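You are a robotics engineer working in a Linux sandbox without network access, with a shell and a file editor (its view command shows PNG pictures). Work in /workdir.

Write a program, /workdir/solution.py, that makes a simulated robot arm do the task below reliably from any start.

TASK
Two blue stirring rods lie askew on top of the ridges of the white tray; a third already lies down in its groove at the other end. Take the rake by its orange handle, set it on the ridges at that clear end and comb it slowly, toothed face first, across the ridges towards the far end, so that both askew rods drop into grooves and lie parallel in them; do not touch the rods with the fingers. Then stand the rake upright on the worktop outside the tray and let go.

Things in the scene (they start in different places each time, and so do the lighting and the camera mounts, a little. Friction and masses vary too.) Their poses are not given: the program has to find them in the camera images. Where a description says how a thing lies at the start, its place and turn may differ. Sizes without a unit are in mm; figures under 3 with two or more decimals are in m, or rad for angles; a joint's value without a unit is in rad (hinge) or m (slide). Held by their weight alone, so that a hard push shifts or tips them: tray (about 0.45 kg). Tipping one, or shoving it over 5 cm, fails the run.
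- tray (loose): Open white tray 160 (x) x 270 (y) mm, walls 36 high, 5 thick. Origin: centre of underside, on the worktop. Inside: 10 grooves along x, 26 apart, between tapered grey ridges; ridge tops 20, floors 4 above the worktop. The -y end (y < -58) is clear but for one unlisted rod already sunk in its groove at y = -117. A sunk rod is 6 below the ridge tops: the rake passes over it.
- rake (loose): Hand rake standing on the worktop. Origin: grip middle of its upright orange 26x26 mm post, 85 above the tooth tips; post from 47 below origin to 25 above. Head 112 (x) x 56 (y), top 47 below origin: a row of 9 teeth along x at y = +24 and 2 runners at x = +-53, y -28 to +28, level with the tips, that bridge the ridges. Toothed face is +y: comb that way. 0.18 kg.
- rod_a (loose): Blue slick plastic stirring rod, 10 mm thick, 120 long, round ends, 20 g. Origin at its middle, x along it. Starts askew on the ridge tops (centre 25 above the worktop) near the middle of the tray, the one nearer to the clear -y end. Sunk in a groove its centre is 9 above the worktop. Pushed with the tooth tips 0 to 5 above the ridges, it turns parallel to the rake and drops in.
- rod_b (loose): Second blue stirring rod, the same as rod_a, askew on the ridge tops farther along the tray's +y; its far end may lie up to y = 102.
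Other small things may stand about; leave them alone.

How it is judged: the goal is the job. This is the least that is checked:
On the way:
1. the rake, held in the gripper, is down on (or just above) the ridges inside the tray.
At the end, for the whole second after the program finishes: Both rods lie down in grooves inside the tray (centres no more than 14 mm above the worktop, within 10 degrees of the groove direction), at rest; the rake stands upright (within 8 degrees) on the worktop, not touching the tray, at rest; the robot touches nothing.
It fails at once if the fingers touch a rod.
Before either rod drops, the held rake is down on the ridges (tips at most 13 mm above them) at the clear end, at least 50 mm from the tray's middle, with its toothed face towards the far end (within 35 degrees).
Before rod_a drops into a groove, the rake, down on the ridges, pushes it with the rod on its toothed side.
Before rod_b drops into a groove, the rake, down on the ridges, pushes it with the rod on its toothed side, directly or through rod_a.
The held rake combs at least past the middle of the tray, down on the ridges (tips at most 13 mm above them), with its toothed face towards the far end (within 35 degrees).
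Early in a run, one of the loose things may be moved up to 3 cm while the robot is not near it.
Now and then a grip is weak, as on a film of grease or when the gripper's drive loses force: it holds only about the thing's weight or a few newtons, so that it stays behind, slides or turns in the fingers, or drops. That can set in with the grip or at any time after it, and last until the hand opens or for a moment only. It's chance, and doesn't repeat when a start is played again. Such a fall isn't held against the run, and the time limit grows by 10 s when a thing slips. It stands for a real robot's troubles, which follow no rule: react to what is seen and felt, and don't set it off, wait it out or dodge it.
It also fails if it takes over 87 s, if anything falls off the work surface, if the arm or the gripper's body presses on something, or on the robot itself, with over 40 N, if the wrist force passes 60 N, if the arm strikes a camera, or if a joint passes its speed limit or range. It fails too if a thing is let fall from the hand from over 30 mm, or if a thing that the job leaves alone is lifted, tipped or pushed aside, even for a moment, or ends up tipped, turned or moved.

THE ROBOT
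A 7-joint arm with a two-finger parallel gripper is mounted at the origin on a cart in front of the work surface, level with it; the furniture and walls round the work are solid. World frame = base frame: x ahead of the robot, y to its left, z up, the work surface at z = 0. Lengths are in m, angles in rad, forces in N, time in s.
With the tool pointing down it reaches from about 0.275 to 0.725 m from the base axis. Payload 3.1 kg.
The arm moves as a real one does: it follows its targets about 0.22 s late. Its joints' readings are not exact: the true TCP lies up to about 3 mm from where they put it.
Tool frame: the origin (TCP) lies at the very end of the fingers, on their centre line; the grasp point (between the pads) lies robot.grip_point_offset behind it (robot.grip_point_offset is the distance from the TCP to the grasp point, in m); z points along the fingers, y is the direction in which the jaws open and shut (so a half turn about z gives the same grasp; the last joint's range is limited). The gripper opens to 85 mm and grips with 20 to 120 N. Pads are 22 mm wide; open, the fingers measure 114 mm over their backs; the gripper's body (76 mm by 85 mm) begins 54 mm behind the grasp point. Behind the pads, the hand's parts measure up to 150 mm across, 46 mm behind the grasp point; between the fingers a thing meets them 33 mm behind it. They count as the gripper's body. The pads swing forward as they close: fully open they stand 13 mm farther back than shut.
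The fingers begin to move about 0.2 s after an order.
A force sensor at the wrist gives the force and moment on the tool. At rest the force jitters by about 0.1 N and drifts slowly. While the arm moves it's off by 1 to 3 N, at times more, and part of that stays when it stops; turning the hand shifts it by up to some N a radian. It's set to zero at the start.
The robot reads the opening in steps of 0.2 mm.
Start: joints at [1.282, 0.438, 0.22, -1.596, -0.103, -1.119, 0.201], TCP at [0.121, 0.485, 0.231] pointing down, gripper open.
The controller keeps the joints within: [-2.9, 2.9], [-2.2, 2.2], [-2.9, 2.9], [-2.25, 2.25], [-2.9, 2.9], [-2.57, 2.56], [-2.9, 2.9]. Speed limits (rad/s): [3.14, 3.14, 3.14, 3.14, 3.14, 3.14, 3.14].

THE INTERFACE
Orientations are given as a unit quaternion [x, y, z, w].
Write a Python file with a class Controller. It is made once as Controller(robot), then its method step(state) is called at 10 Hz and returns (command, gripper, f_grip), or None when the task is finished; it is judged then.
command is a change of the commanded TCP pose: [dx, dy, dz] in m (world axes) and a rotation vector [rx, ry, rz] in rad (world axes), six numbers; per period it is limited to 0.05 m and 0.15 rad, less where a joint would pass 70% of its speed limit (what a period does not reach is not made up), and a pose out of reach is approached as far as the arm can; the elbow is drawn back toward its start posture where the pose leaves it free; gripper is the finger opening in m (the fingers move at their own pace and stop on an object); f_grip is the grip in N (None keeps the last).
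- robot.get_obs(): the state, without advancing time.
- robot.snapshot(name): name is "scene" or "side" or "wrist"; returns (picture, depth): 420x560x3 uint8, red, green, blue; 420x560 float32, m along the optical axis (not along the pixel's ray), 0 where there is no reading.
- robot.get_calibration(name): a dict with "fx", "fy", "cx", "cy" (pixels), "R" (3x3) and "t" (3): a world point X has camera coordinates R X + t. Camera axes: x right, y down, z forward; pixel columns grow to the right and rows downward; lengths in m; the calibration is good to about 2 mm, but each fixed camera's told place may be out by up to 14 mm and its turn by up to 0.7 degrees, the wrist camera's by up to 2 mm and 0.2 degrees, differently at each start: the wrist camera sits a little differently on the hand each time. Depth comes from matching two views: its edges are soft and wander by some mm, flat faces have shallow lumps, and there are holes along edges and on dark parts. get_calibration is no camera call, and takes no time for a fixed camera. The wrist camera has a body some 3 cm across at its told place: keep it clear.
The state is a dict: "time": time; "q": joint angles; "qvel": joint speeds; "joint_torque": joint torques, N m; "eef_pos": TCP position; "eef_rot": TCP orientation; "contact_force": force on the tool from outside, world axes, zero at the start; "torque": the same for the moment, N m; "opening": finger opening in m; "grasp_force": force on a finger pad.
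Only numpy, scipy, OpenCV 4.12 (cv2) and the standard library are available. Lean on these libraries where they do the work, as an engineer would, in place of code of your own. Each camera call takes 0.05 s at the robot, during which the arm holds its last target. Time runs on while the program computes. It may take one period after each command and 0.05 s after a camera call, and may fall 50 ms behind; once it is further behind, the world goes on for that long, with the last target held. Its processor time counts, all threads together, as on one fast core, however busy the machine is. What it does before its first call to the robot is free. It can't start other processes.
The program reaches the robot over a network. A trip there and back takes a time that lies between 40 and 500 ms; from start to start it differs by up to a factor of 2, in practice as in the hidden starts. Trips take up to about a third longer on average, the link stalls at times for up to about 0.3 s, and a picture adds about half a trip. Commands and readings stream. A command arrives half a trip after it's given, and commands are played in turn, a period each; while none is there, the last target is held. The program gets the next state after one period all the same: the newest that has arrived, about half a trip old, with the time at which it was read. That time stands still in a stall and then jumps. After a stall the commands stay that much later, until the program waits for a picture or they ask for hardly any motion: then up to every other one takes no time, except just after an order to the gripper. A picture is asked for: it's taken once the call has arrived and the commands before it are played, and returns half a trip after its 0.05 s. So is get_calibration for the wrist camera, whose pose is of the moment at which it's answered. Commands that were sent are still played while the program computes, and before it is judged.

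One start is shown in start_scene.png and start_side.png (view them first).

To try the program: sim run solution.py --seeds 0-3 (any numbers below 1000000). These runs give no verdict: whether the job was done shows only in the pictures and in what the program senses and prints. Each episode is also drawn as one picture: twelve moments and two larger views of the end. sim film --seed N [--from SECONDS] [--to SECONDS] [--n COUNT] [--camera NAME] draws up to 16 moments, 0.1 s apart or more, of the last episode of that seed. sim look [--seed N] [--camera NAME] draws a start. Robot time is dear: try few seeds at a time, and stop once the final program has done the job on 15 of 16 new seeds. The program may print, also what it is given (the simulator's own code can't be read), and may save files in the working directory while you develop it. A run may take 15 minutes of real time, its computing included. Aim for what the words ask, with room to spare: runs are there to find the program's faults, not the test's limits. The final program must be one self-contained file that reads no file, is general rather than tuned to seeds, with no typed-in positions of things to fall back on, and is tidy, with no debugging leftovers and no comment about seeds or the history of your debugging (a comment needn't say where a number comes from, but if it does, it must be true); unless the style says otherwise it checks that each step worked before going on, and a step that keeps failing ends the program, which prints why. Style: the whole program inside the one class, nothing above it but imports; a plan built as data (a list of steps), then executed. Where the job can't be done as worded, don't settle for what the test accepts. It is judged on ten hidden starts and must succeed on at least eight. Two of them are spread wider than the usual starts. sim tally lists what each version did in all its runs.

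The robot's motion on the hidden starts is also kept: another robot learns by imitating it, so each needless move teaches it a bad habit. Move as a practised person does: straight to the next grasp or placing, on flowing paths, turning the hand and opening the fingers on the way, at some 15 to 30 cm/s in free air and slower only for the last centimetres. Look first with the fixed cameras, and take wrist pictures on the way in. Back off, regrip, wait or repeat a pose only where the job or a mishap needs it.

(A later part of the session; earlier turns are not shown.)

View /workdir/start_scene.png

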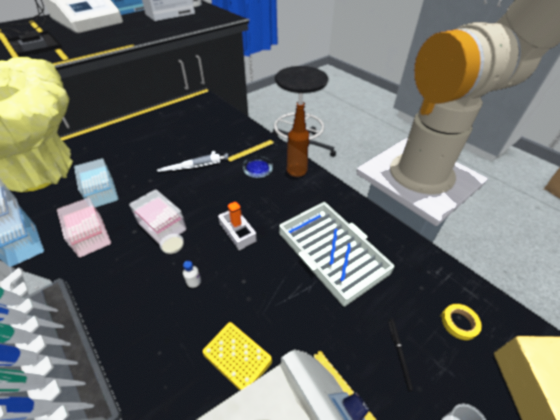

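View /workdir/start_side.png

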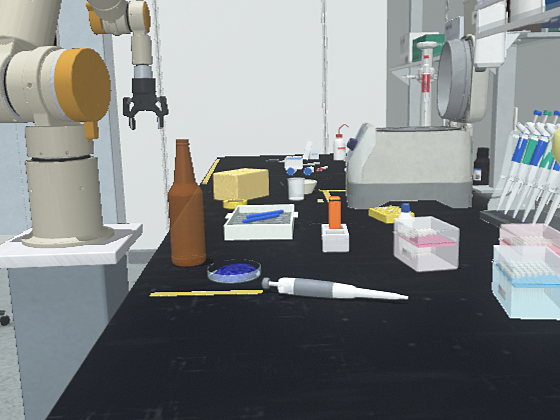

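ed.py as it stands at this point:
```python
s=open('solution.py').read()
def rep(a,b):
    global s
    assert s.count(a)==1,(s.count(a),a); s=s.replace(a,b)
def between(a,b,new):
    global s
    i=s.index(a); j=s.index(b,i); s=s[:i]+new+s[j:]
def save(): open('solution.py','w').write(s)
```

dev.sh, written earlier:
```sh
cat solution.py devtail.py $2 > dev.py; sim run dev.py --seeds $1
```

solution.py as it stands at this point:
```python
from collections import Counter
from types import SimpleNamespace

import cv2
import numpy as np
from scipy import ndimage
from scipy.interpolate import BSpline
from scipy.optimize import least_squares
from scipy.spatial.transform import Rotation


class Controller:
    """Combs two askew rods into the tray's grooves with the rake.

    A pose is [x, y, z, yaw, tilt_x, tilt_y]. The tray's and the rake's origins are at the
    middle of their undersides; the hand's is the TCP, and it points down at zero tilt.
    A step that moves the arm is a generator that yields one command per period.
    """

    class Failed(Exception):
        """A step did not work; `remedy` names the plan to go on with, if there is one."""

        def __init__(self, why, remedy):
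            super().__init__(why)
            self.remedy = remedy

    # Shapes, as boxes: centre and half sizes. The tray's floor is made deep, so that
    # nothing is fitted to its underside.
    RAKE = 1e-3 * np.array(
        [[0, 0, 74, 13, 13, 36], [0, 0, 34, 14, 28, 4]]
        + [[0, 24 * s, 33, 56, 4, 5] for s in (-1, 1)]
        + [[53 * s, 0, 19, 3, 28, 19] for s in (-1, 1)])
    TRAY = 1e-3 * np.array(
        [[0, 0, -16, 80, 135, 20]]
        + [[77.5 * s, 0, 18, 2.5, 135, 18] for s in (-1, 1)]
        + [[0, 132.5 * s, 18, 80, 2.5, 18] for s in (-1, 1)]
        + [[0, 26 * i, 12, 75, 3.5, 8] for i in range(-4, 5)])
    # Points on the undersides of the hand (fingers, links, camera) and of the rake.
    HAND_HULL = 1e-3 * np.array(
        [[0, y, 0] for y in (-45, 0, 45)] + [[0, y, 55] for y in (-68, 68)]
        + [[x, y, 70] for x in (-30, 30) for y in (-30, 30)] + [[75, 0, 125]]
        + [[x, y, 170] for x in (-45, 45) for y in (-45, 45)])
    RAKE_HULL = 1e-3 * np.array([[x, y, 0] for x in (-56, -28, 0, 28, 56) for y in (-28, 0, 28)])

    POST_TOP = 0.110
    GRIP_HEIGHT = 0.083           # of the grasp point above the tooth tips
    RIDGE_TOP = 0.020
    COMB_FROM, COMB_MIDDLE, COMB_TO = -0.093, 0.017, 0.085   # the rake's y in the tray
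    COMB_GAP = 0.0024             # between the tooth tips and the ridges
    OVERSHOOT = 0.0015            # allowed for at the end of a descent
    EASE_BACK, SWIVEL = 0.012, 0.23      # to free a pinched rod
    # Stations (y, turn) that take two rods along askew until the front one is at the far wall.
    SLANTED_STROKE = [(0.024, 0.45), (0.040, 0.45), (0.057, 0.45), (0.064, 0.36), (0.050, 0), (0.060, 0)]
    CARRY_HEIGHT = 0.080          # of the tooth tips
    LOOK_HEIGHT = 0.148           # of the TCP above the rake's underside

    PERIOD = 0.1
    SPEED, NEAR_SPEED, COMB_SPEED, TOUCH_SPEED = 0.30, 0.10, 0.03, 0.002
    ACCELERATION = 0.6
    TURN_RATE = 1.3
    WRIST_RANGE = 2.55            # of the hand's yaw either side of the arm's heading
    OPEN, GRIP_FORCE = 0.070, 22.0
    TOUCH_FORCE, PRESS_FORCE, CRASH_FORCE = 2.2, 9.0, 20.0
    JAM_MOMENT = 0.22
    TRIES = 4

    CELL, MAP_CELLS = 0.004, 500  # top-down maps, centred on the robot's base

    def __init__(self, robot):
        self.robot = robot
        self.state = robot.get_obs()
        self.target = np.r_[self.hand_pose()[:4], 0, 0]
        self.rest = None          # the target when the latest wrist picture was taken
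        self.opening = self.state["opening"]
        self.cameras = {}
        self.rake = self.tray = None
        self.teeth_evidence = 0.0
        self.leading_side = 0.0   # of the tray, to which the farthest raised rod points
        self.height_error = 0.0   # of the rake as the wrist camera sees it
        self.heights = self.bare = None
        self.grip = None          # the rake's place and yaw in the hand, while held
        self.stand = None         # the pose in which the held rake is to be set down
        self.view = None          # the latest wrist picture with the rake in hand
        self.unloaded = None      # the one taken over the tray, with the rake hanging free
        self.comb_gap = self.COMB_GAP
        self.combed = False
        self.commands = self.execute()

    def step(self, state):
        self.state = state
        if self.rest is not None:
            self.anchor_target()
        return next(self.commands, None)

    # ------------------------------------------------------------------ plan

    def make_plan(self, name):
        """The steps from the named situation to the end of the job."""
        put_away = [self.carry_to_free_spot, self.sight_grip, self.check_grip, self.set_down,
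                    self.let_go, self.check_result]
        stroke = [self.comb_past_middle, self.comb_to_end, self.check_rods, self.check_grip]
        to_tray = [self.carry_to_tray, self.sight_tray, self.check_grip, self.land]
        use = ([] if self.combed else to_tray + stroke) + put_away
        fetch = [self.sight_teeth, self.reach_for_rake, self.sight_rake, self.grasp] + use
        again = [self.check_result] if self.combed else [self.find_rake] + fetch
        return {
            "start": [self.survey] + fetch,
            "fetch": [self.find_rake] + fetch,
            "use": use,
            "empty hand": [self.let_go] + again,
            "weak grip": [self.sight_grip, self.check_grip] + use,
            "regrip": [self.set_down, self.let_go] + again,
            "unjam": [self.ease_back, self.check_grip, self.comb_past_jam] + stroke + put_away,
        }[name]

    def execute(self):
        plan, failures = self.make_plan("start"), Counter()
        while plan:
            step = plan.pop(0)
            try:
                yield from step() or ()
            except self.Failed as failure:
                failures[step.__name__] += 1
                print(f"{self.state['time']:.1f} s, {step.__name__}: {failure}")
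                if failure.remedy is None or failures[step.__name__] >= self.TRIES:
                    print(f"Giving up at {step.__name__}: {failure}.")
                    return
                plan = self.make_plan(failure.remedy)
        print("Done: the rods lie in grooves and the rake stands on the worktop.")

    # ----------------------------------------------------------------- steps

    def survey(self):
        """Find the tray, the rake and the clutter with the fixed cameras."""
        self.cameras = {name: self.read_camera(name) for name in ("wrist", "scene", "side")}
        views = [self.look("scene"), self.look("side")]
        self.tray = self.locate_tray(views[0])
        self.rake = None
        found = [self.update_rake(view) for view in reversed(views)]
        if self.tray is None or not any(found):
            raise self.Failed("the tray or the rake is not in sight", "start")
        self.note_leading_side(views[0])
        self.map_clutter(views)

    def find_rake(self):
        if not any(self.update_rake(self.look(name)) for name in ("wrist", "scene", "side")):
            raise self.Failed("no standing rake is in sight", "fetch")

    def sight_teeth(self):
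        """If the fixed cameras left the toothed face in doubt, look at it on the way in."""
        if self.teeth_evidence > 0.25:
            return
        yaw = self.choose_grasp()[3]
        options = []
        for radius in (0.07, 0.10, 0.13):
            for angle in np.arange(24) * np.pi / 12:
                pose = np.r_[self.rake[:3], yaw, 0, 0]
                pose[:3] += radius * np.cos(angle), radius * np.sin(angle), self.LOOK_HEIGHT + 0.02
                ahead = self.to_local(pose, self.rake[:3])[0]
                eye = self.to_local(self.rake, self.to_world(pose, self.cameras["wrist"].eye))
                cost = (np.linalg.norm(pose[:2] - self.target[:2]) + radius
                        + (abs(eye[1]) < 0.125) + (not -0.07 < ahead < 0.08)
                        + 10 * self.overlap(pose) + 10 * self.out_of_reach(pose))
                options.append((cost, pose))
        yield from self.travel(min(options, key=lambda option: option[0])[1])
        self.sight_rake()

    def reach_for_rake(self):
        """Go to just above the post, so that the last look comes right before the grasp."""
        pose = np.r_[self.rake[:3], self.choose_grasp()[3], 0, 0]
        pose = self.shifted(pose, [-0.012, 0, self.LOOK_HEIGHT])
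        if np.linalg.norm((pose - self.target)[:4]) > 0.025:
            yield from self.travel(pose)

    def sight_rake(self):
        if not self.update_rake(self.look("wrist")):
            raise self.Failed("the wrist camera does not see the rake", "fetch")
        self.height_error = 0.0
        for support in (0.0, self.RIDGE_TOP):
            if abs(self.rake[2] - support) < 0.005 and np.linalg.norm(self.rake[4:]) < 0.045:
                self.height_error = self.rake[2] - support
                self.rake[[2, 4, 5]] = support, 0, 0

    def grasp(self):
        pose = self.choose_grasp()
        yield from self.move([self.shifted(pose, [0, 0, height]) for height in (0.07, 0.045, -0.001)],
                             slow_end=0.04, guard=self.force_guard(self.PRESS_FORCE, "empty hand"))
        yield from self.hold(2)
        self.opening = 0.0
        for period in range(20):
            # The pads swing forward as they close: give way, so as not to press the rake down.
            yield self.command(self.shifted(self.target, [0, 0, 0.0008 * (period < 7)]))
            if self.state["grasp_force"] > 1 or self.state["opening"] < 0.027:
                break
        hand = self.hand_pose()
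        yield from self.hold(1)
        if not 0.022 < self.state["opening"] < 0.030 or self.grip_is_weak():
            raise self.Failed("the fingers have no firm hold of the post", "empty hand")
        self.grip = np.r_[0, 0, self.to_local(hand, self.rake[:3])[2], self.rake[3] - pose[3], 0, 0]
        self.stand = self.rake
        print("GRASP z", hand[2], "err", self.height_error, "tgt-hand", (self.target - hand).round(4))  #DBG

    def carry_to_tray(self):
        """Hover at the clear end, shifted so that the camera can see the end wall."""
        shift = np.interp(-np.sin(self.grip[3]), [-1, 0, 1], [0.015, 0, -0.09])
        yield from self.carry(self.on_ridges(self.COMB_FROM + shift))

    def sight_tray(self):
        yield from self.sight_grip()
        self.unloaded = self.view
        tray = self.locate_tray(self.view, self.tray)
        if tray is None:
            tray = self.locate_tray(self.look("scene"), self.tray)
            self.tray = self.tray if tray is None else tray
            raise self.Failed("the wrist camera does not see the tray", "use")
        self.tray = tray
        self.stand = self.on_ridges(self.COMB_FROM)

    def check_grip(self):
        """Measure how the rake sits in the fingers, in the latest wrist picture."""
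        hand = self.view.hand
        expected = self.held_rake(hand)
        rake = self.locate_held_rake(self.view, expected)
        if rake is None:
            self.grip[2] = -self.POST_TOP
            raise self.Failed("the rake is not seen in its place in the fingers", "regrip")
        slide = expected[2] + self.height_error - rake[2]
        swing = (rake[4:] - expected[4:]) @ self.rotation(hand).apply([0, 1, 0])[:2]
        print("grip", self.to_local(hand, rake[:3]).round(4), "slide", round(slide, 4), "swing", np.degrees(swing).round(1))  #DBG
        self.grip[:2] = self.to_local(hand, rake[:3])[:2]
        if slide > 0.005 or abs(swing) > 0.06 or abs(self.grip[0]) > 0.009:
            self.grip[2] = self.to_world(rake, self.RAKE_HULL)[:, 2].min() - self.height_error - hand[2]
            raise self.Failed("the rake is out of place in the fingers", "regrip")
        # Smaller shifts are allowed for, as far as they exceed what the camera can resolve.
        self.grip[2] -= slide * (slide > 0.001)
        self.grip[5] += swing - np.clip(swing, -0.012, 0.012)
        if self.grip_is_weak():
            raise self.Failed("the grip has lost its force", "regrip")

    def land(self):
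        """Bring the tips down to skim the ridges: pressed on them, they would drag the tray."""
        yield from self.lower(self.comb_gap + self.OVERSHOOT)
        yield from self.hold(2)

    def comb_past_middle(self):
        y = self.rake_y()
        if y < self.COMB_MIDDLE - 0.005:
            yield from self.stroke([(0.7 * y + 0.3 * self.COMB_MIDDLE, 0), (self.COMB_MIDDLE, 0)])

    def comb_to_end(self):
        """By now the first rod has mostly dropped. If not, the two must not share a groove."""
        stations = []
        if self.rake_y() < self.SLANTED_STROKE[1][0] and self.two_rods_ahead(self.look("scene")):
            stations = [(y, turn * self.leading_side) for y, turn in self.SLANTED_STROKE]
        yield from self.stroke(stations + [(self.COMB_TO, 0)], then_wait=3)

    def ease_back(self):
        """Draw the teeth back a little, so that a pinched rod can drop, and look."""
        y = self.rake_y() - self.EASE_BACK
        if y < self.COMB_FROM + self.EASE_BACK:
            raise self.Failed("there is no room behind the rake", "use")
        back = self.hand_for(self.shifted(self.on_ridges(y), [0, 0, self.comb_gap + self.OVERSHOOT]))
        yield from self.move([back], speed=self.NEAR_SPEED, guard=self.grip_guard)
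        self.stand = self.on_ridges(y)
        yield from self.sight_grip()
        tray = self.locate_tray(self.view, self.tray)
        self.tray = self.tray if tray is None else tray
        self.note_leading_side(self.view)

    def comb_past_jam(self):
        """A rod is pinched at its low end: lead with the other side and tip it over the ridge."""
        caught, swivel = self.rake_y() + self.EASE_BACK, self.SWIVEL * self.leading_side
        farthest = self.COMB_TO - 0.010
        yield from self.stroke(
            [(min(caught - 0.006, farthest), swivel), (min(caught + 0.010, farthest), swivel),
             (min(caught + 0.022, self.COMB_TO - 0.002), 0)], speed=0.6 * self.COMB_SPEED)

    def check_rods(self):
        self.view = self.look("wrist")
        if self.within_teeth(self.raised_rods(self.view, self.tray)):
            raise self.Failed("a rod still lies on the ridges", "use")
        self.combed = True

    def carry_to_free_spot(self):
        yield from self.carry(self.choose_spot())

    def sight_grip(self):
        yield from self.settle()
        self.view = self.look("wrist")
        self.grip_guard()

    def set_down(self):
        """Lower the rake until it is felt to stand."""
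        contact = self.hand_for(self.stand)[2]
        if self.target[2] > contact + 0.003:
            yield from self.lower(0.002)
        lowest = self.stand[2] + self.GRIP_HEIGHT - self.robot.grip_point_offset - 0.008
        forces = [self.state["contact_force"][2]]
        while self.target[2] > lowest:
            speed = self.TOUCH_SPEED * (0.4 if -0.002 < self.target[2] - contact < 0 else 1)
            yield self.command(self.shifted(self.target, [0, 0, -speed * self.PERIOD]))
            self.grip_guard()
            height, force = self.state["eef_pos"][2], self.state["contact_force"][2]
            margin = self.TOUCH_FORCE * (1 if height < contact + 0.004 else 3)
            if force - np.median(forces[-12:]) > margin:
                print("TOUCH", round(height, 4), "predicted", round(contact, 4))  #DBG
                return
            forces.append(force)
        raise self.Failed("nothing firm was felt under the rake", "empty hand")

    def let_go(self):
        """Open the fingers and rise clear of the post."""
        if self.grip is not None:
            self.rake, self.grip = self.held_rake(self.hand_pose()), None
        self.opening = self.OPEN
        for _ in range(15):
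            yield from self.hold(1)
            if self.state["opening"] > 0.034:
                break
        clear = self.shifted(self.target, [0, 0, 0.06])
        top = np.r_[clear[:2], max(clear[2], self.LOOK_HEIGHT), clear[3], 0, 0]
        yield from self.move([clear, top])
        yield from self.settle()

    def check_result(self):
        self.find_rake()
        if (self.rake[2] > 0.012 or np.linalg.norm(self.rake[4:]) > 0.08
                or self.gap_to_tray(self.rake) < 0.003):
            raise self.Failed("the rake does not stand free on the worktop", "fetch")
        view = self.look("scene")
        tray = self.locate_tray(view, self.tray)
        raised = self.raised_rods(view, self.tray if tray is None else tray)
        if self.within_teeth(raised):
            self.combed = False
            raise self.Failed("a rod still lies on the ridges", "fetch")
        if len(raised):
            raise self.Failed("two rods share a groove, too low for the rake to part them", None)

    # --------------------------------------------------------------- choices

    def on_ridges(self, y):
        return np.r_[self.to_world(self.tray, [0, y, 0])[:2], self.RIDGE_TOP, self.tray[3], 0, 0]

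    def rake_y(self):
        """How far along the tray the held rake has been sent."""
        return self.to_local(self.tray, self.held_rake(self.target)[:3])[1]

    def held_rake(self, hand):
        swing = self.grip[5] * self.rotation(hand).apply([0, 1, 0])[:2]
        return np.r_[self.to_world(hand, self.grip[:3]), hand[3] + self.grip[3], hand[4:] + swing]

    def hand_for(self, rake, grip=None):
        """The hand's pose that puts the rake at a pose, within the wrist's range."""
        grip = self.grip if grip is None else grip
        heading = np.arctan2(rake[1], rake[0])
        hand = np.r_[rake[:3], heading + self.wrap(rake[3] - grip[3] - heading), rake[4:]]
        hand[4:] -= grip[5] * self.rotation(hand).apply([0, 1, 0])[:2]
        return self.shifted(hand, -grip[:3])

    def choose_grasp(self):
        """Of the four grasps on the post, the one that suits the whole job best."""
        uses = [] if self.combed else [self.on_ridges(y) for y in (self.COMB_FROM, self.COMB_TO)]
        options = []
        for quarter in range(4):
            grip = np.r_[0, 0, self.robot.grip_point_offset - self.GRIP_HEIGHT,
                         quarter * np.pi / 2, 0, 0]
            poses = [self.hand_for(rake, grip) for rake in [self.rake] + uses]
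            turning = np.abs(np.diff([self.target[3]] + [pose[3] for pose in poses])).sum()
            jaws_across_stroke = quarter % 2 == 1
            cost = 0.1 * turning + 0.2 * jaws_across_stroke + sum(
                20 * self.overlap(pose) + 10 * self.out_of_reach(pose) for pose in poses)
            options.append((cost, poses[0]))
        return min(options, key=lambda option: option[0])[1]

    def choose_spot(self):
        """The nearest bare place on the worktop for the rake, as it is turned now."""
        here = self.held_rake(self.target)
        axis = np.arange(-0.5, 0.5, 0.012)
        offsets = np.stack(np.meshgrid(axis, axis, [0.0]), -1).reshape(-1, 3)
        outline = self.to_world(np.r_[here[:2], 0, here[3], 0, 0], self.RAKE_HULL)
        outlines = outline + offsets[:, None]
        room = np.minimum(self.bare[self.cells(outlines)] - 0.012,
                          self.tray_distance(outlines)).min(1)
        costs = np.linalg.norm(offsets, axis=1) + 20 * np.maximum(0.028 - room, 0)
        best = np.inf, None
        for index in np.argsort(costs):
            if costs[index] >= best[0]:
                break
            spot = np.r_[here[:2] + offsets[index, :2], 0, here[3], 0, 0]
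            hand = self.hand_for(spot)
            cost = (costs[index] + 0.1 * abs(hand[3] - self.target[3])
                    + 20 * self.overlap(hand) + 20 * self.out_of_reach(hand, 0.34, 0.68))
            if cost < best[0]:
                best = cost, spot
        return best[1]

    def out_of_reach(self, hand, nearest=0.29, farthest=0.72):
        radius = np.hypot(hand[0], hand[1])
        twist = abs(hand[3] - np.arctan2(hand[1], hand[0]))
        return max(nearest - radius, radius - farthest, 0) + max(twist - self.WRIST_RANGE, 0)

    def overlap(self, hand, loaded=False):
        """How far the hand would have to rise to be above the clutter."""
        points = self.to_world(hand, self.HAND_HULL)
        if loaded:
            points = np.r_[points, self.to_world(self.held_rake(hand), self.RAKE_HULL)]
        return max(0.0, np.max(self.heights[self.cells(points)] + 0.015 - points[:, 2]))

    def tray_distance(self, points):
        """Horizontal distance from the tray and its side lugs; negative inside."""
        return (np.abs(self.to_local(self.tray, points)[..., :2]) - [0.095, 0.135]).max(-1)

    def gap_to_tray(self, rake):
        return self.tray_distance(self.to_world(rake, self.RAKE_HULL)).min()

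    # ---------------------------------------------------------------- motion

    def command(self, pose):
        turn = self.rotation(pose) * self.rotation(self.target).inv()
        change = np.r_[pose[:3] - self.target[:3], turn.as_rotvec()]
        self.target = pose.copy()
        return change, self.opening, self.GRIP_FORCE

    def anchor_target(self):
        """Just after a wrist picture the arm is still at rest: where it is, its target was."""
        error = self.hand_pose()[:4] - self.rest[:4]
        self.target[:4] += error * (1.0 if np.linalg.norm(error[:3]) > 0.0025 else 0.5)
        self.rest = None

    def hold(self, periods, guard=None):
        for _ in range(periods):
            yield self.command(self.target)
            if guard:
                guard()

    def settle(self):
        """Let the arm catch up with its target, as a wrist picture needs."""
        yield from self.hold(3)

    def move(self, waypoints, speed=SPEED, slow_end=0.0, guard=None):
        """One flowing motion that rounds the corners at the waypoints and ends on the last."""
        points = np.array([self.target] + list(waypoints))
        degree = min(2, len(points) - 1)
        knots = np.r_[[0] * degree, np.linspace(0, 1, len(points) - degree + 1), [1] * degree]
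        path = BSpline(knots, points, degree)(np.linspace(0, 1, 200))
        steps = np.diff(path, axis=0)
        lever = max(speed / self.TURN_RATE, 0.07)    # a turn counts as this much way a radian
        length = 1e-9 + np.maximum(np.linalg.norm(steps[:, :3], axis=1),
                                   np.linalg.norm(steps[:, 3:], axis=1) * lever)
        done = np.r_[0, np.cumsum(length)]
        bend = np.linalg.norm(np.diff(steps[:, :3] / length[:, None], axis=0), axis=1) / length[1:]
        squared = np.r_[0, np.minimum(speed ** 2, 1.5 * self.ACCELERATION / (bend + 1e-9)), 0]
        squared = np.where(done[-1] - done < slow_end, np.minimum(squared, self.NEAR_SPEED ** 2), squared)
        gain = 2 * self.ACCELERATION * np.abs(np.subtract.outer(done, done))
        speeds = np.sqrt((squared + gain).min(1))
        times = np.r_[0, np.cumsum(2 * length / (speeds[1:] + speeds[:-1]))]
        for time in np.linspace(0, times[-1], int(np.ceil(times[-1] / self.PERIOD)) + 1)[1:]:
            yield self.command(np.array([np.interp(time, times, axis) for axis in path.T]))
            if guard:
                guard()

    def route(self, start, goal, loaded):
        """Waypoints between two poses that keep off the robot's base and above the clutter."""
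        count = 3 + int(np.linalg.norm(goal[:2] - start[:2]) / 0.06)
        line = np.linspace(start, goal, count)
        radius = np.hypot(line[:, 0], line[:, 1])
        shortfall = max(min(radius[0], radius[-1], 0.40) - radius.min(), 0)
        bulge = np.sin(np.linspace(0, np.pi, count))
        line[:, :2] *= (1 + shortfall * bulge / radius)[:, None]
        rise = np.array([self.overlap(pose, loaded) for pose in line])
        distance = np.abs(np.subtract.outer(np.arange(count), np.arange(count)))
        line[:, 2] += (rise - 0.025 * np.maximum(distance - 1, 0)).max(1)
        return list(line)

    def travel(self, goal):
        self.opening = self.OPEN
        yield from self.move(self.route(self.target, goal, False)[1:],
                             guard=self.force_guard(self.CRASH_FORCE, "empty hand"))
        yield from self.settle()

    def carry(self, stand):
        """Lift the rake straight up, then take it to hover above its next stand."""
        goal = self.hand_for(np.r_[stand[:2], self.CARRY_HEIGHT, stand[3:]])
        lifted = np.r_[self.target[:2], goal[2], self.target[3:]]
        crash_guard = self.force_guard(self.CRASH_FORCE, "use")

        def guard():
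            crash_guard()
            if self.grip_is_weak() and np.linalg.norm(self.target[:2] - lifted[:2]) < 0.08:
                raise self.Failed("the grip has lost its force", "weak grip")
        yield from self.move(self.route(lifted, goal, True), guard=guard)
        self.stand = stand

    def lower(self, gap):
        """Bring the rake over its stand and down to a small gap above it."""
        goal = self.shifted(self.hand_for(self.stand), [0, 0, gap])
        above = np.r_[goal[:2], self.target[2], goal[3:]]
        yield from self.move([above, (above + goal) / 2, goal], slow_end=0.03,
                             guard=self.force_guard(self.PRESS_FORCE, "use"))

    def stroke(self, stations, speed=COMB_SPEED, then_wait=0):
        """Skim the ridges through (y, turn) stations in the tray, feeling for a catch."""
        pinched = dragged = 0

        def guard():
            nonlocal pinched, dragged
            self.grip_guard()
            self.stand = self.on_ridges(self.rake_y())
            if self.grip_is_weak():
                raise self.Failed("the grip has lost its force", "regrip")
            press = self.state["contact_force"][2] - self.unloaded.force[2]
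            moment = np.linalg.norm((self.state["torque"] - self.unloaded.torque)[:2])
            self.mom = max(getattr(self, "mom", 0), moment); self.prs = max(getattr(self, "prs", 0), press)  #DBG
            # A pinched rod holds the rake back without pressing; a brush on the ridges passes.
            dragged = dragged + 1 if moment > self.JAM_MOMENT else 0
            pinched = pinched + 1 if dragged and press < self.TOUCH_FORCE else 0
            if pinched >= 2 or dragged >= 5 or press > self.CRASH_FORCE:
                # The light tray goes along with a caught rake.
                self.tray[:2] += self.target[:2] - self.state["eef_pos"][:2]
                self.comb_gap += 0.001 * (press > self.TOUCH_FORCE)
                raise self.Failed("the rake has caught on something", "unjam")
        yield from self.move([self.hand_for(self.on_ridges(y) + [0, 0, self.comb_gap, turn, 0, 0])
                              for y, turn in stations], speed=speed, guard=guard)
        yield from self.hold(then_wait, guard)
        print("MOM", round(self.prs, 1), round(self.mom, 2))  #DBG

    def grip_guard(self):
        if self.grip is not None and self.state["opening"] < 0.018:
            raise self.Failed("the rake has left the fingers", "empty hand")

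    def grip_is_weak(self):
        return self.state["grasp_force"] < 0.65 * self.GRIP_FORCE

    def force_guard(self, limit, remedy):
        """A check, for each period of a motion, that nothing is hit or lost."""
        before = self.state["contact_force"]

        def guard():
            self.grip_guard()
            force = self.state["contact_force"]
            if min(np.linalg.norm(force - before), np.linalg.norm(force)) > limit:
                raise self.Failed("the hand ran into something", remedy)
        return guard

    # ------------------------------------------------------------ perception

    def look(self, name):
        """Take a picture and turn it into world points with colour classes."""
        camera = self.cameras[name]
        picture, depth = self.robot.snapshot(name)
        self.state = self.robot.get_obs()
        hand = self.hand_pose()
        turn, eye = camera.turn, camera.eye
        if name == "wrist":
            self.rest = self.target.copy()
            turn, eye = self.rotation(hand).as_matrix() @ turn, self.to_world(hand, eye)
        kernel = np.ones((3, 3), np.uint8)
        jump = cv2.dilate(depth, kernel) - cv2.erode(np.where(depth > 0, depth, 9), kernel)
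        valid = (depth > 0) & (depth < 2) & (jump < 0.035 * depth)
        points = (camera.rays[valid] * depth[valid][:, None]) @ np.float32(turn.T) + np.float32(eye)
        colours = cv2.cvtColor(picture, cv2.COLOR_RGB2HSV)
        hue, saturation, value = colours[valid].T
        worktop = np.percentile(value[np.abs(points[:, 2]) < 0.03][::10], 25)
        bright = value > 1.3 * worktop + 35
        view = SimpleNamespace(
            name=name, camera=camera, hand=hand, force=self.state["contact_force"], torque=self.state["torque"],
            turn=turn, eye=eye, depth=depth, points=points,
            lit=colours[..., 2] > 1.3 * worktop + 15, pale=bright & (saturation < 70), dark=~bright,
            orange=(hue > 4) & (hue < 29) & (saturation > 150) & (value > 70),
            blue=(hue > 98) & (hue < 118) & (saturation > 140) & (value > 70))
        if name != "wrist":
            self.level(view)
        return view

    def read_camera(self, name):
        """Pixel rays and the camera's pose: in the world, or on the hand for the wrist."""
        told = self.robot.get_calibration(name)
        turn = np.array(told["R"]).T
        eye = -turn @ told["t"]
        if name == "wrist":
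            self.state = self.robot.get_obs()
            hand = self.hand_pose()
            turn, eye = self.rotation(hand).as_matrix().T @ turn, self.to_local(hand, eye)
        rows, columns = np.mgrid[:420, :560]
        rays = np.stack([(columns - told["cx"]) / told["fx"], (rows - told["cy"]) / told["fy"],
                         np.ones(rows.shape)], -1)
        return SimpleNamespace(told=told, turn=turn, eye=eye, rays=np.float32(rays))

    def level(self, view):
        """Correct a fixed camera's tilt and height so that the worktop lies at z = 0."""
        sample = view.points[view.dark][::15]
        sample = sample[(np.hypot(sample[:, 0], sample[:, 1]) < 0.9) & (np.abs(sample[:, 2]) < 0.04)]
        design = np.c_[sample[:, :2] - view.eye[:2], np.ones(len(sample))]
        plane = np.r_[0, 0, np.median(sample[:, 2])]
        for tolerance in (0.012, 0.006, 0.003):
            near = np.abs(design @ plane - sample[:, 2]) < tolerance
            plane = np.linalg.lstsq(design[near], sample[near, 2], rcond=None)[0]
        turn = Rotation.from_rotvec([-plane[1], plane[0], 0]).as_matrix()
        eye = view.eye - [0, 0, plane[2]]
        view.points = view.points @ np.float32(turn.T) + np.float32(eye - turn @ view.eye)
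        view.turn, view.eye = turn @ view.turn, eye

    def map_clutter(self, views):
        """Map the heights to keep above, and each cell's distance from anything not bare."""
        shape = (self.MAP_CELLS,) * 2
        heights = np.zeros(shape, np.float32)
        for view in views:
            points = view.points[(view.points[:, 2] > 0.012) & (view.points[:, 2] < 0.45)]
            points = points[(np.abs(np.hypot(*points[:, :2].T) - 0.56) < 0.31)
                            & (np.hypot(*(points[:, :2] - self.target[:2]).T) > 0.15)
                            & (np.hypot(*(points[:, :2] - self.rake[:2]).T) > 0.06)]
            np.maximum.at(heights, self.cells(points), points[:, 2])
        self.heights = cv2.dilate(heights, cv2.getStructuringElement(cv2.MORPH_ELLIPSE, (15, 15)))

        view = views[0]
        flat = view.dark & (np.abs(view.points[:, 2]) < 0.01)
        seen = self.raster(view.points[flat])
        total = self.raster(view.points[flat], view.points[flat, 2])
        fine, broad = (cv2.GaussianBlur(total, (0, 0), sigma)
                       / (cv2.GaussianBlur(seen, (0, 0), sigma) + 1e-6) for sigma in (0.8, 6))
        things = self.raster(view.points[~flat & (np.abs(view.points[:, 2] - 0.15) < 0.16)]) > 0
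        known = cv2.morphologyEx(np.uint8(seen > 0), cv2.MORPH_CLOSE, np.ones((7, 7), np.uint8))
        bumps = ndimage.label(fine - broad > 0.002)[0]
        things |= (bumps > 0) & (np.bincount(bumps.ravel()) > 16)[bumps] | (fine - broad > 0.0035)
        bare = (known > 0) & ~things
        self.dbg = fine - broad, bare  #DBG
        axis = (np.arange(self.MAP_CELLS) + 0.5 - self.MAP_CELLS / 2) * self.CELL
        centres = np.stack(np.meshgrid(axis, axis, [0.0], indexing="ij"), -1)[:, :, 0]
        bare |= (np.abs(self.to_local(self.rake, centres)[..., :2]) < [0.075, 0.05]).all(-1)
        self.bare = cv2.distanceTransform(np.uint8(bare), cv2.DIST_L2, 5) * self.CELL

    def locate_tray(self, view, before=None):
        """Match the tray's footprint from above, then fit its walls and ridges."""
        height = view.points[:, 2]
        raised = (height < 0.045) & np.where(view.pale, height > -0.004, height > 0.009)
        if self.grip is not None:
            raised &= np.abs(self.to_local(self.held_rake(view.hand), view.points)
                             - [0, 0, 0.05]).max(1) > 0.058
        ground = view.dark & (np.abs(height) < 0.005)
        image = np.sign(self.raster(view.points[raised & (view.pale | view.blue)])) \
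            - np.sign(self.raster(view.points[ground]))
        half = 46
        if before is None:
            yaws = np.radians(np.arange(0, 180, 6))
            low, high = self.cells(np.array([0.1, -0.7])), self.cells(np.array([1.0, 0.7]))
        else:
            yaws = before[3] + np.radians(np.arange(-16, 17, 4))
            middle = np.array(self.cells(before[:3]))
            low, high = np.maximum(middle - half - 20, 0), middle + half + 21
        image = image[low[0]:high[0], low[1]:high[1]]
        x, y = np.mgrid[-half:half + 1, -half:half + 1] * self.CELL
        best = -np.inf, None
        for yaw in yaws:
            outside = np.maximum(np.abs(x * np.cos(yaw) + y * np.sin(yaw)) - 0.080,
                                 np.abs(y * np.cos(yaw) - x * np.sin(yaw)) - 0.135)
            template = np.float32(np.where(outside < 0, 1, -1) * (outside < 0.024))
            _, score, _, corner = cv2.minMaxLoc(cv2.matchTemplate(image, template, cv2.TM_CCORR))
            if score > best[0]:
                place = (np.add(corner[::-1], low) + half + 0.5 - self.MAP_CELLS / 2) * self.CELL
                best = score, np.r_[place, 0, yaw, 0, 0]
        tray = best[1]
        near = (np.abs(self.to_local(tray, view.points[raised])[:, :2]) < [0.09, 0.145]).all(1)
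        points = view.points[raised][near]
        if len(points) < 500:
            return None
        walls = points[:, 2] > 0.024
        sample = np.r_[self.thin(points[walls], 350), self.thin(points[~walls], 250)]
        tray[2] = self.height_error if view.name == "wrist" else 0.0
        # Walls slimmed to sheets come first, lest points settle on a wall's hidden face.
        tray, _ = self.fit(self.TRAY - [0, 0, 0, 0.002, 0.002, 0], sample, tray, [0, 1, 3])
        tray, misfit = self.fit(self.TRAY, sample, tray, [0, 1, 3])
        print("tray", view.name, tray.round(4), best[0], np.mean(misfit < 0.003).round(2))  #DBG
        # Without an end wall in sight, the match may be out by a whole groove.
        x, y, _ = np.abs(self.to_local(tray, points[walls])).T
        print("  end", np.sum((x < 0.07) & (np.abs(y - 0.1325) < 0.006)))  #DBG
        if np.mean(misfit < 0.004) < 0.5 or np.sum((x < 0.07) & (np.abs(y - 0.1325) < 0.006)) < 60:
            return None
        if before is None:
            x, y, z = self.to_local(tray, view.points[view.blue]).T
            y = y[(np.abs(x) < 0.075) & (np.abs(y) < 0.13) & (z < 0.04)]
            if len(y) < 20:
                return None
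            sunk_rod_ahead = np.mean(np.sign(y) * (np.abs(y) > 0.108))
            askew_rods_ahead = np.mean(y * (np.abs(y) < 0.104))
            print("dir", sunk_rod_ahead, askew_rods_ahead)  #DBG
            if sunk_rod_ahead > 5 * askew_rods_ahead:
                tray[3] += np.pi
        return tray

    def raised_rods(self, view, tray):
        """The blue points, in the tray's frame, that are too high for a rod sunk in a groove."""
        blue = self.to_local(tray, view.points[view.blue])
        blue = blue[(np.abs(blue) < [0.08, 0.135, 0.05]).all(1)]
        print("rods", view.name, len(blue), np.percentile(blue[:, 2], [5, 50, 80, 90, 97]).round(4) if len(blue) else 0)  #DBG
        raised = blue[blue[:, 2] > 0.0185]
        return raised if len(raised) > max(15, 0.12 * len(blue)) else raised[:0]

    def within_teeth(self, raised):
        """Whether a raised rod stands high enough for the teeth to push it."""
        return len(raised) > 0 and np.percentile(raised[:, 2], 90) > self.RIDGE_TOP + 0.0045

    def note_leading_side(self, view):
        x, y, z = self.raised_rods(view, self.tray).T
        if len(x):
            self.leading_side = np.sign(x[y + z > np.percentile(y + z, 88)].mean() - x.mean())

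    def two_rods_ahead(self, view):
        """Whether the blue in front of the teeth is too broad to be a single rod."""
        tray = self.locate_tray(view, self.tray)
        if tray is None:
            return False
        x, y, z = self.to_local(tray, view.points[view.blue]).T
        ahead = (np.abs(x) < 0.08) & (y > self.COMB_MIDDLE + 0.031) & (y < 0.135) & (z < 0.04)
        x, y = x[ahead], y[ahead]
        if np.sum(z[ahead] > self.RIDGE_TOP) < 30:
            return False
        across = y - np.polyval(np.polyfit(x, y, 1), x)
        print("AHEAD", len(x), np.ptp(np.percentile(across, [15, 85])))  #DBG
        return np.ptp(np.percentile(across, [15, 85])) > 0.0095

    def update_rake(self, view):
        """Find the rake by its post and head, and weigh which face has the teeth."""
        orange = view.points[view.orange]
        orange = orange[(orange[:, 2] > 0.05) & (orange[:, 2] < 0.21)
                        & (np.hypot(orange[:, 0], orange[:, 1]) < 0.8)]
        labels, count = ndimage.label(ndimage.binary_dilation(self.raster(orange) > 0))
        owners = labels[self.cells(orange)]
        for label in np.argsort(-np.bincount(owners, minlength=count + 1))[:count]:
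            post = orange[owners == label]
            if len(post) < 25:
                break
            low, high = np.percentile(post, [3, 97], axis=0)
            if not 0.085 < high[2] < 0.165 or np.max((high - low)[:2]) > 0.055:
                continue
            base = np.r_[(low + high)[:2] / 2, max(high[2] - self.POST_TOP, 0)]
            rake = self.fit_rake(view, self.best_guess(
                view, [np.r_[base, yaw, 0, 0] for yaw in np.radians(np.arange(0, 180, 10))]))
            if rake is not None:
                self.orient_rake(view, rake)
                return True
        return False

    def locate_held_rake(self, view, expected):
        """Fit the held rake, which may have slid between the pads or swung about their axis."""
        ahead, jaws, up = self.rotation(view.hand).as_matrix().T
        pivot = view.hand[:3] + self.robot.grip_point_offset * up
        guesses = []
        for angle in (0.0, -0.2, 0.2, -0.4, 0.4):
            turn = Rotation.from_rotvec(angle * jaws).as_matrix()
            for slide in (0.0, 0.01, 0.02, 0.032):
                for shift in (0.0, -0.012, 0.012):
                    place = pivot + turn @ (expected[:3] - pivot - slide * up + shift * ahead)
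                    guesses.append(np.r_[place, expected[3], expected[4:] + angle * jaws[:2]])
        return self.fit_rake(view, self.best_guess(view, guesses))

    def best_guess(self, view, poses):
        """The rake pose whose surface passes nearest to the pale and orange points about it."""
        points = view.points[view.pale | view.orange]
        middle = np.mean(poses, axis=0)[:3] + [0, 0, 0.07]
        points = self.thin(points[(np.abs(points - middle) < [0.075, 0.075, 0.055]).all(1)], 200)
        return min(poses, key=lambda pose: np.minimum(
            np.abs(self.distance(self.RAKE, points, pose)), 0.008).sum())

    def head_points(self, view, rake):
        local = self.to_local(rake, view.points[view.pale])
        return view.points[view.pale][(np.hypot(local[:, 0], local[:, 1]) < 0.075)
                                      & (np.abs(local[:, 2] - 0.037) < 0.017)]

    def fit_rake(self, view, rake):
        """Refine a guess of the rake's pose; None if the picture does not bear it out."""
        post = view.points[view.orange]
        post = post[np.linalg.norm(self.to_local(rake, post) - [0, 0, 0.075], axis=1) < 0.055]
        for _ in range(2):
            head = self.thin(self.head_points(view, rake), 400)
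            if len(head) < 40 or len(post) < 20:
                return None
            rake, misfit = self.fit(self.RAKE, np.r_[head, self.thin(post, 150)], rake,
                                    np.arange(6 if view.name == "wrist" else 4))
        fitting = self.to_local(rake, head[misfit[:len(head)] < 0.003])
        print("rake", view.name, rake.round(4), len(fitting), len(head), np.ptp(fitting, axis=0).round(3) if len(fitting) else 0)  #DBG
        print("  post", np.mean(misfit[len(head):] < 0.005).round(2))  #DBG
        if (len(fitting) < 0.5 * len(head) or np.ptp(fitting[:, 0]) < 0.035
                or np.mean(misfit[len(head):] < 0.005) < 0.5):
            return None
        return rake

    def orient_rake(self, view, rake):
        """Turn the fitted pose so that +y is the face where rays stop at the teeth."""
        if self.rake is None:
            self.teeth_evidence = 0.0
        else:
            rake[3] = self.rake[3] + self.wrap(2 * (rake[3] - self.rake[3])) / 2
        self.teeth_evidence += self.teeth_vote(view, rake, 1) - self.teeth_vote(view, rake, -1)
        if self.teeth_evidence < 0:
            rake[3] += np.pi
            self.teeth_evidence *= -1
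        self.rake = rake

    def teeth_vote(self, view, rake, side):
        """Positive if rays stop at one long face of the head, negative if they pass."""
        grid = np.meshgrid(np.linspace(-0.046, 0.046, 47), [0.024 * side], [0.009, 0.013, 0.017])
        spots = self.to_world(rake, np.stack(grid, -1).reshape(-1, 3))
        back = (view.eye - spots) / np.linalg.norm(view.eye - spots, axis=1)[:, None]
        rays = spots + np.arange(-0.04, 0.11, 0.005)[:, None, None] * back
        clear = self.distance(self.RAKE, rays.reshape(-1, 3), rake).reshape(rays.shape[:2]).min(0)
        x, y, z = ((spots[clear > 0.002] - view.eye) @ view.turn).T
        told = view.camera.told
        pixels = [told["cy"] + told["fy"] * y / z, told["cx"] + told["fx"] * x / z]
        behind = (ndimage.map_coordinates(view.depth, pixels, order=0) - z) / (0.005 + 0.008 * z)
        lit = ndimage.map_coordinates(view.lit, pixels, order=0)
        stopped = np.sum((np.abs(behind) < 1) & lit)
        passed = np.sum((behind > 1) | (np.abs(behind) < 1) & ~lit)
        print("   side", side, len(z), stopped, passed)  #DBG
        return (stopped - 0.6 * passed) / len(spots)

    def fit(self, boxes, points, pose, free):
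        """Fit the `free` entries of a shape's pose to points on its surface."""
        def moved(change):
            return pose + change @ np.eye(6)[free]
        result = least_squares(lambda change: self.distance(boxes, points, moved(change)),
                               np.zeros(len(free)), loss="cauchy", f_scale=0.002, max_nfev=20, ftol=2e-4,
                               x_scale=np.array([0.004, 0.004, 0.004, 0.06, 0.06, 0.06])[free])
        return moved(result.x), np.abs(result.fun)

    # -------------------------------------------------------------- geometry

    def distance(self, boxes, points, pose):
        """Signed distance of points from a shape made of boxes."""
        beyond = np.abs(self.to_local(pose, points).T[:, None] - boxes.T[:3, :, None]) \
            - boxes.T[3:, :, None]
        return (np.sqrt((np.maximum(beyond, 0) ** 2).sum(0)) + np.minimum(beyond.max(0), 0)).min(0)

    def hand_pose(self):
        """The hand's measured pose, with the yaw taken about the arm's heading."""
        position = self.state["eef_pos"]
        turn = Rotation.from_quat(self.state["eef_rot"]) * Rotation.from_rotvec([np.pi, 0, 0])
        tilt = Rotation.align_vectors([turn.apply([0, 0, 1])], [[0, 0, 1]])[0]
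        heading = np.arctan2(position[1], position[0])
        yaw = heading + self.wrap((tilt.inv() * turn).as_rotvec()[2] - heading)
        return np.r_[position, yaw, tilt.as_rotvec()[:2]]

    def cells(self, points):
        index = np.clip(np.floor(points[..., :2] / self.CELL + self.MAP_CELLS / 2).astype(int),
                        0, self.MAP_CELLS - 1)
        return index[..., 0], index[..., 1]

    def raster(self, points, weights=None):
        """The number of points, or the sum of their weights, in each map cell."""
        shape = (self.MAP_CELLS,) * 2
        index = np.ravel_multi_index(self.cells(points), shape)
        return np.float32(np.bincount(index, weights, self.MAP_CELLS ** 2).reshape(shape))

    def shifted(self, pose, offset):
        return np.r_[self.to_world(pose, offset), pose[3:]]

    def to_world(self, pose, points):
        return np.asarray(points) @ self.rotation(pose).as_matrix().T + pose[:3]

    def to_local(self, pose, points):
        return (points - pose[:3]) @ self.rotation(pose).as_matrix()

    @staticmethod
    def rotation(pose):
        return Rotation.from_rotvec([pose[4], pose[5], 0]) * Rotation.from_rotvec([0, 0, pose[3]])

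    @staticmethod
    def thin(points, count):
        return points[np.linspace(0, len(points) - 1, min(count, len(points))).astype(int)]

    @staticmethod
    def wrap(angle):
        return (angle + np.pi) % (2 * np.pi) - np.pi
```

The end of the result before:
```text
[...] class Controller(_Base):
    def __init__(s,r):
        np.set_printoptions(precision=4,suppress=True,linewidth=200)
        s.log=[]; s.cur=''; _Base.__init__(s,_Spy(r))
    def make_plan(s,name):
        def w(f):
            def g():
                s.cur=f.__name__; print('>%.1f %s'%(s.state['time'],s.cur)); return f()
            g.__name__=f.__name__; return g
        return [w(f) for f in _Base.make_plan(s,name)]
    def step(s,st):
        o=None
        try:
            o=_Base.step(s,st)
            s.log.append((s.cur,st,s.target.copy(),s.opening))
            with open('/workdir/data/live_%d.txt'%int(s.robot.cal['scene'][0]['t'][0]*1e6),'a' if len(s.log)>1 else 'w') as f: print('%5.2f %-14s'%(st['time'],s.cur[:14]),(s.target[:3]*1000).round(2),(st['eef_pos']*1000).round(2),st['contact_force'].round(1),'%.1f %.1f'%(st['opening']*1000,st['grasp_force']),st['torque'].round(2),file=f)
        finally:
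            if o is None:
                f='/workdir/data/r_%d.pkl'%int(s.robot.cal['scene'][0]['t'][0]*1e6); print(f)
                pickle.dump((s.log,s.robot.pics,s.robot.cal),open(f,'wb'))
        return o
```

```bash
cd /workdir && cat > e20.py <<'EOF'
from ed import *
rep('''    SLANTED_STROKE = [(0.024, 0.45), (0.040, 0.45), (0.057, 0.45), (0.064, 0.36), (0.050, 0), (0.060, 0)]
''','''    SLANTED_STROKE = [(0.024, 0.45), (0.040, 0.45), (0.057, 0.45), (0.064, 0.36),
                      (0.050, 0), (0.060, 0)]
''')
rep("# the rake's place and yaw in the hand, while held","# the rake's place, yaw and swing in the hand, while held")
rep('''        yield from self.move([self.shifted(pose, [0, 0, height]) for height in (0.07, 0.045, -0.001)],
                             slow_end=0.04, guard=self.force_guard(self.PRESS_FORCE, "empty hand"))
''','''        descent = [self.shifted(pose, [0, 0, height]) for height in (0.07, 0.045, -0.001)]
        yield from self.move(descent, slow_end=0.04,
                             guard=self.force_guard(self.PRESS_FORCE, "empty hand"))
''')
rep('''            self.grip[2] = self.to_world(rake, self.RAKE_HULL)[:, 2].min() - self.height_error - hand[2]
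''','''            lowest = self.to_world(rake, self.RAKE_HULL)[:, 2].min()
            self.grip[2] = lowest - self.height_error - hand[2]
''')
rep('''        back = self.hand_for(self.shifted(self.on_ridges(y), [0, 0, self.comb_gap + self.OVERSHOOT]))
        yield from self.move([back], speed=self.NEAR_SPEED, guard=self.grip_guard)
''','''        back = self.shifted(self.on_ridges(y), [0, 0, self.comb_gap + self.OVERSHOOT])
        yield from self.move([self.hand_for(back)], speed=self.NEAR_SPEED, guard=self.grip_guard)
''')
rep('''        squared = np.where(done[-1] - done < slow_end, np.minimum(squared, self.NEAR_SPEED ** 2), squared)
''','''        ending = done[-1] - done < slow_end
        squared[ending] = np.minimum(squared[ending], self.NEAR_SPEED ** 2)
''')
rep('''            name=name, camera=camera, hand=hand, force=self.state["contact_force"], torque=self.state["torque"],
            turn=turn, eye=eye, depth=depth, points=points,
''','''            name=name, camera=camera, hand=hand, turn=turn, eye=eye, depth=depth, points=points,
            force=self.state["contact_force"], torque=self.state["torque"],
''')
rep('''        sample = sample[(np.hypot(sample[:, 0], sample[:, 1]) < 0.9) & (np.abs(sample[:, 2]) < 0.04)]
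''','''        sample = sample[(np.hypot(*sample[:, :2].T) < 0.9) & (np.abs(sample[:, 2]) < 0.04)]
''')
rep('''        print("  end", np.sum((x < 0.07) & (np.abs(y - 0.1325) < 0.006)))  #DBG
        if np.mean(misfit < 0.004) < 0.5 or np.sum((x < 0.07) & (np.abs(y - 0.1325) < 0.006)) < 60:
''','''        on_end_wall = (x < 0.07) & (np.abs(y - 0.1325) < 0.006)
        if np.mean(misfit < 0.004) < 0.5 or on_end_wall.sum() < 60:
''')
rep('''        result = least_squares(lambda change: self.distance(boxes, points, moved(change)),
                               np.zeros(len(free)), loss="cauchy", f_scale=0.002, max_nfev=20, ftol=2e-4,
                               x_scale=np.array([0.004, 0.004, 0.004, 0.06, 0.06, 0.06])[free])
''','''        result = least_squares(
            lambda change: self.distance(boxes, points, moved(change)), np.zeros(len(free)),
            loss="cauchy", f_scale=0.002, max_nfev=20, ftol=2e-4,
            x_scale=np.array([0.004, 0.004, 0.004, 0.06, 0.06, 0.06])[free])
''')
save()
EOF
python3 e20.py; grep -v '#DBG' solution.py | awk 'length>100'; sh dev.sh 12-14 | grep -vE "  side|dir |  end|post|rake (wrist|s)"
```

```text
seed 12: ran (39.86 s, 0.92 s of it while the program computed)
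  peaks (forces smoothed over 0.04 s; joint_speed as a share of its limit): {'wrist_N': 6.93, 'joint_speed': 0.44}
  printed:
    >0.0 survey
    tray scene [ 0.4839 -0.0219  0.      2.9051  0.      0.    ] 2553.99951171875 0.75
    rods scene 325 [0.0099 0.0224 0.0264 0.0276 0.0286]
    >0.7 sight_teeth
    >0.7 reach_for_rake
    >4.8 sight_rake
    >5.2 grasp
    GRASP z 0.06321048762311263 err 0.0008887365032710405 tgt-hand [-0.0001 -0.0006  0.0057  0.0011 -0.0009 -0.0009]
    >7.2 carry_to_tray
    8.0 s, carry_to_tray: the grip has lost its force
    >8.0 sight_grip
    8.7 s, sight_grip: the rake has left the fingers
    >8.7 let_go
    >10.4 find_rake
    >10.7 sight_teeth
    >10.7 reach_for_rake
    >11.8 sight_rake
    >12.2 grasp
    GRASP z 0.0642220498316305 err -0.0002522235196492753 tgt-hand [ 0.0002 -0.0002  0.0047 -0.0013  0.0007 -0.0009]
    >14.3 carry_to_tray
    >17.4 sight_tray
    tray wrist [ 0.4938 -0.0289 -0.0003  6.0146  0.      0.    ] 1214.0 0.85
    >18.1 check_grip
    grip [-0.0004  0.0002 -0.0632] slide -0.0012 swing -1.0
    >18.1 land
    >19.3 comb_past_middle
    MOM 0.5 0.05
    >23.1 comb_to_end
    tray scene [ 0.4861 -0.0226  0.      6.0477  0.      0.    ] 1775.0 0.7
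    AHEAD 210 0.027175381137044343
    27.7 s, comb_to_end: the rake has caught on something
    >27.7 ease_back
    tray wrist [ 0.5015  0.0142 -0.0003  6.0681  0.      0.    ] 1512.0 0.85
    rods wrist 352 [0.0171 0.0211 0.0235 0.0241 0.0247]
    >28.6 check_grip
    grip [-0.0007  0.0001 -0.0633] slide -0.0011 swing -0.5
    >28.6 comb_past_jam
    MOM 3.3 0.39
    >30.7 comb_past_middle
    >30.7 comb_to_end
    MOM 3.3 0.39
    >31.3 check_rods
    rods wrist 1614 [0.016  0.0206 0.0219 0.0226 0.0234]
    >31.6 check_grip
    grip [-0.0005 -0.0001 -0.0633] slide -0.0011 swing -0.6
    >31.6 carry_to_free_spot
    >33.0 sight_grip
    >33.6 check_grip
    grip [-0.0006  0.0001 -0.0633] slide -0.0011 swing -0.5
    >33.6 set_down
    TOUCH 0.0643 predicted 0.0642
    >36.1 let_go
    >37.7 check_result
    tray scene [ 0.4885 -0.0091  0.      6.0646  0.      0.    ] 2365.0 0.81
    rods scene 293 [0.0101 0.0175 0.0208 0.0218 0.0233]
    38.3 s, check_result: two rods share a groove, too low for the rake to part them
    Giving up at check_result: two rods share a groove, too low for the rake to part them.
    /workdir/data/r_437766.pkl
seed 13: ran (29.54 s, 0.67 s of it while the program computed)
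  peaks (forces smoothed over 0.04 s; joint_speed as a share of its limit): {'wrist_N': 11.96, 'joint_speed': 0.23}
  printed:
    >0.0 survey
    tray scene [0.5695 0.0317 0.     0.1504 0.     0.    ] 2791.99951171875 0.77
    rods scene 356 [0.0103 0.0241 0.028  0.0289 0.0298]
    >0.8 sight_teeth
    >0.8 reach_for_rake
    >5.0 sight_rake
    >5.4 grasp
    GRASP z 0.06649448680818354 err -2.5736685494397606e-06 tgt-hand [-0.0001  0.0003  0.0024  0.0005  0.0003  0.0009]
    >7.9 carry_to_tray
    >10.1 sight_tray
    tray wrist [ 0.5812  0.0277 -0.      0.159   0.      0.    ] 2428.0 0.79
    >10.9 check_grip
    grip [-0.0019 -0.003  -0.0644] slide -0.0021 swing 0.4
    >10.9 land
    >12.0 comb_past_middle
    MOM 0.4 0.09
    >15.8 comb_to_end
    tray scene [0.5692 0.0328 0.     0.1477 0.     0.    ] 2209.0 0.81
    AHEAD 130 0.008366152885385114
    MOM 0.7 0.09
    >19.1 check_rods
    rods wrist 3265 [0.0121 0.0144 0.0152 0.0156 0.0161]
    >19.5 check_grip
    grip [-0.0018 -0.0028 -0.0644] slide -0.0021 swing 0.2
    >19.5 carry_to_free_spot
    >21.1 sight_grip
    >21.9 check_grip
    grip [-0.0017 -0.0026 -0.0644] slide -0.0021 swing 0.2
    >21.9 set_down
    TOUCH 0.0657 predicted 0.0665
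    >25.4 let_go
    >27.2 check_result
    tray scene [0.5693 0.0308 0.     0.149  0.     0.    ] 2906.0 0.86
    rods scene 247 [0.009  0.0137 0.0161 0.0172 0.0195]
    /workdir/data/r_451911.pkl
seed 14: ran (26.67 s, 0.7 s of it while the program computed)
  peaks (forces smoothed over 0.04 s; joint_speed as a share of its limit): {'wrist_N': 9.18, 'joint_speed': 0.44}
  printed:
    >0.0 survey
    tray scene [0.6425 0.1023 0.     0.2184 0.     0.    ] 2753.99951171875 0.76
    rods scene 277 [0.0104 0.0259 0.0283 0.0292 0.03  ]
    >0.6 sight_teeth
    >0.6 reach_for_rake
    >4.5 sight_rake
    >4.8 grasp
    GRASP z 0.06310813866719717 err -8.811357203123114e-05 tgt-hand [-0.0002  0.0001  0.0058  0.0016 -0.001  -0.0008]
    >6.9 carry_to_tray
    >9.8 sight_tray
    tray wrist [ 0.6346  0.1045 -0.0001  0.2714  0.      0.    ] 1233.0 0.77
    >10.4 check_grip
    grip [-0.0002 -0.0008 -0.0632] slide 0.0 swing -0.9
    >10.4 land
    >11.5 comb_past_middle
    MOM 3.9 0.52
    >15.3 comb_to_end
    tray scene [0.6407 0.1028 0.     0.2254 0.     0.    ] 2302.0 0.81
    AHEAD 113 0.004160331062791602
    MOM 3.9 0.52
    >18.4 check_rods
    rods wrist 2053 [0.0106 0.0132 0.014  0.0144 0.0149]
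    >18.7 check_grip
    grip [-0.0002 -0.0005 -0.0631] slide -0.0001 swing -0.8
    >18.7 carry_to_free_spot
    >20.3 sight_grip
    >21.0 check_grip
    grip [-0.0003 -0.0006 -0.0631] slide -0.0001 swing -0.6
    >21.0 set_down
    TOUCH 0.0634 predicted 0.0631
    >23.0 let_go
    >24.6 check_result
    tray scene [0.6404 0.1019 0.     0.2258 0.     0.    ] 2796.0 0.84
    rods scene 293 [0.0095 0.0124 0.0137 0.0143 0.0151]
    /workdir/data/r_464529.pkl
seed 12 drawn, picture: /workdir/pics/film_36_12.png
seed 13 drawn, picture: /workdir/pics/film_36_13.png
seed 14 drawn, picture: /workdir/pics/film_36_14.png
3 run
```

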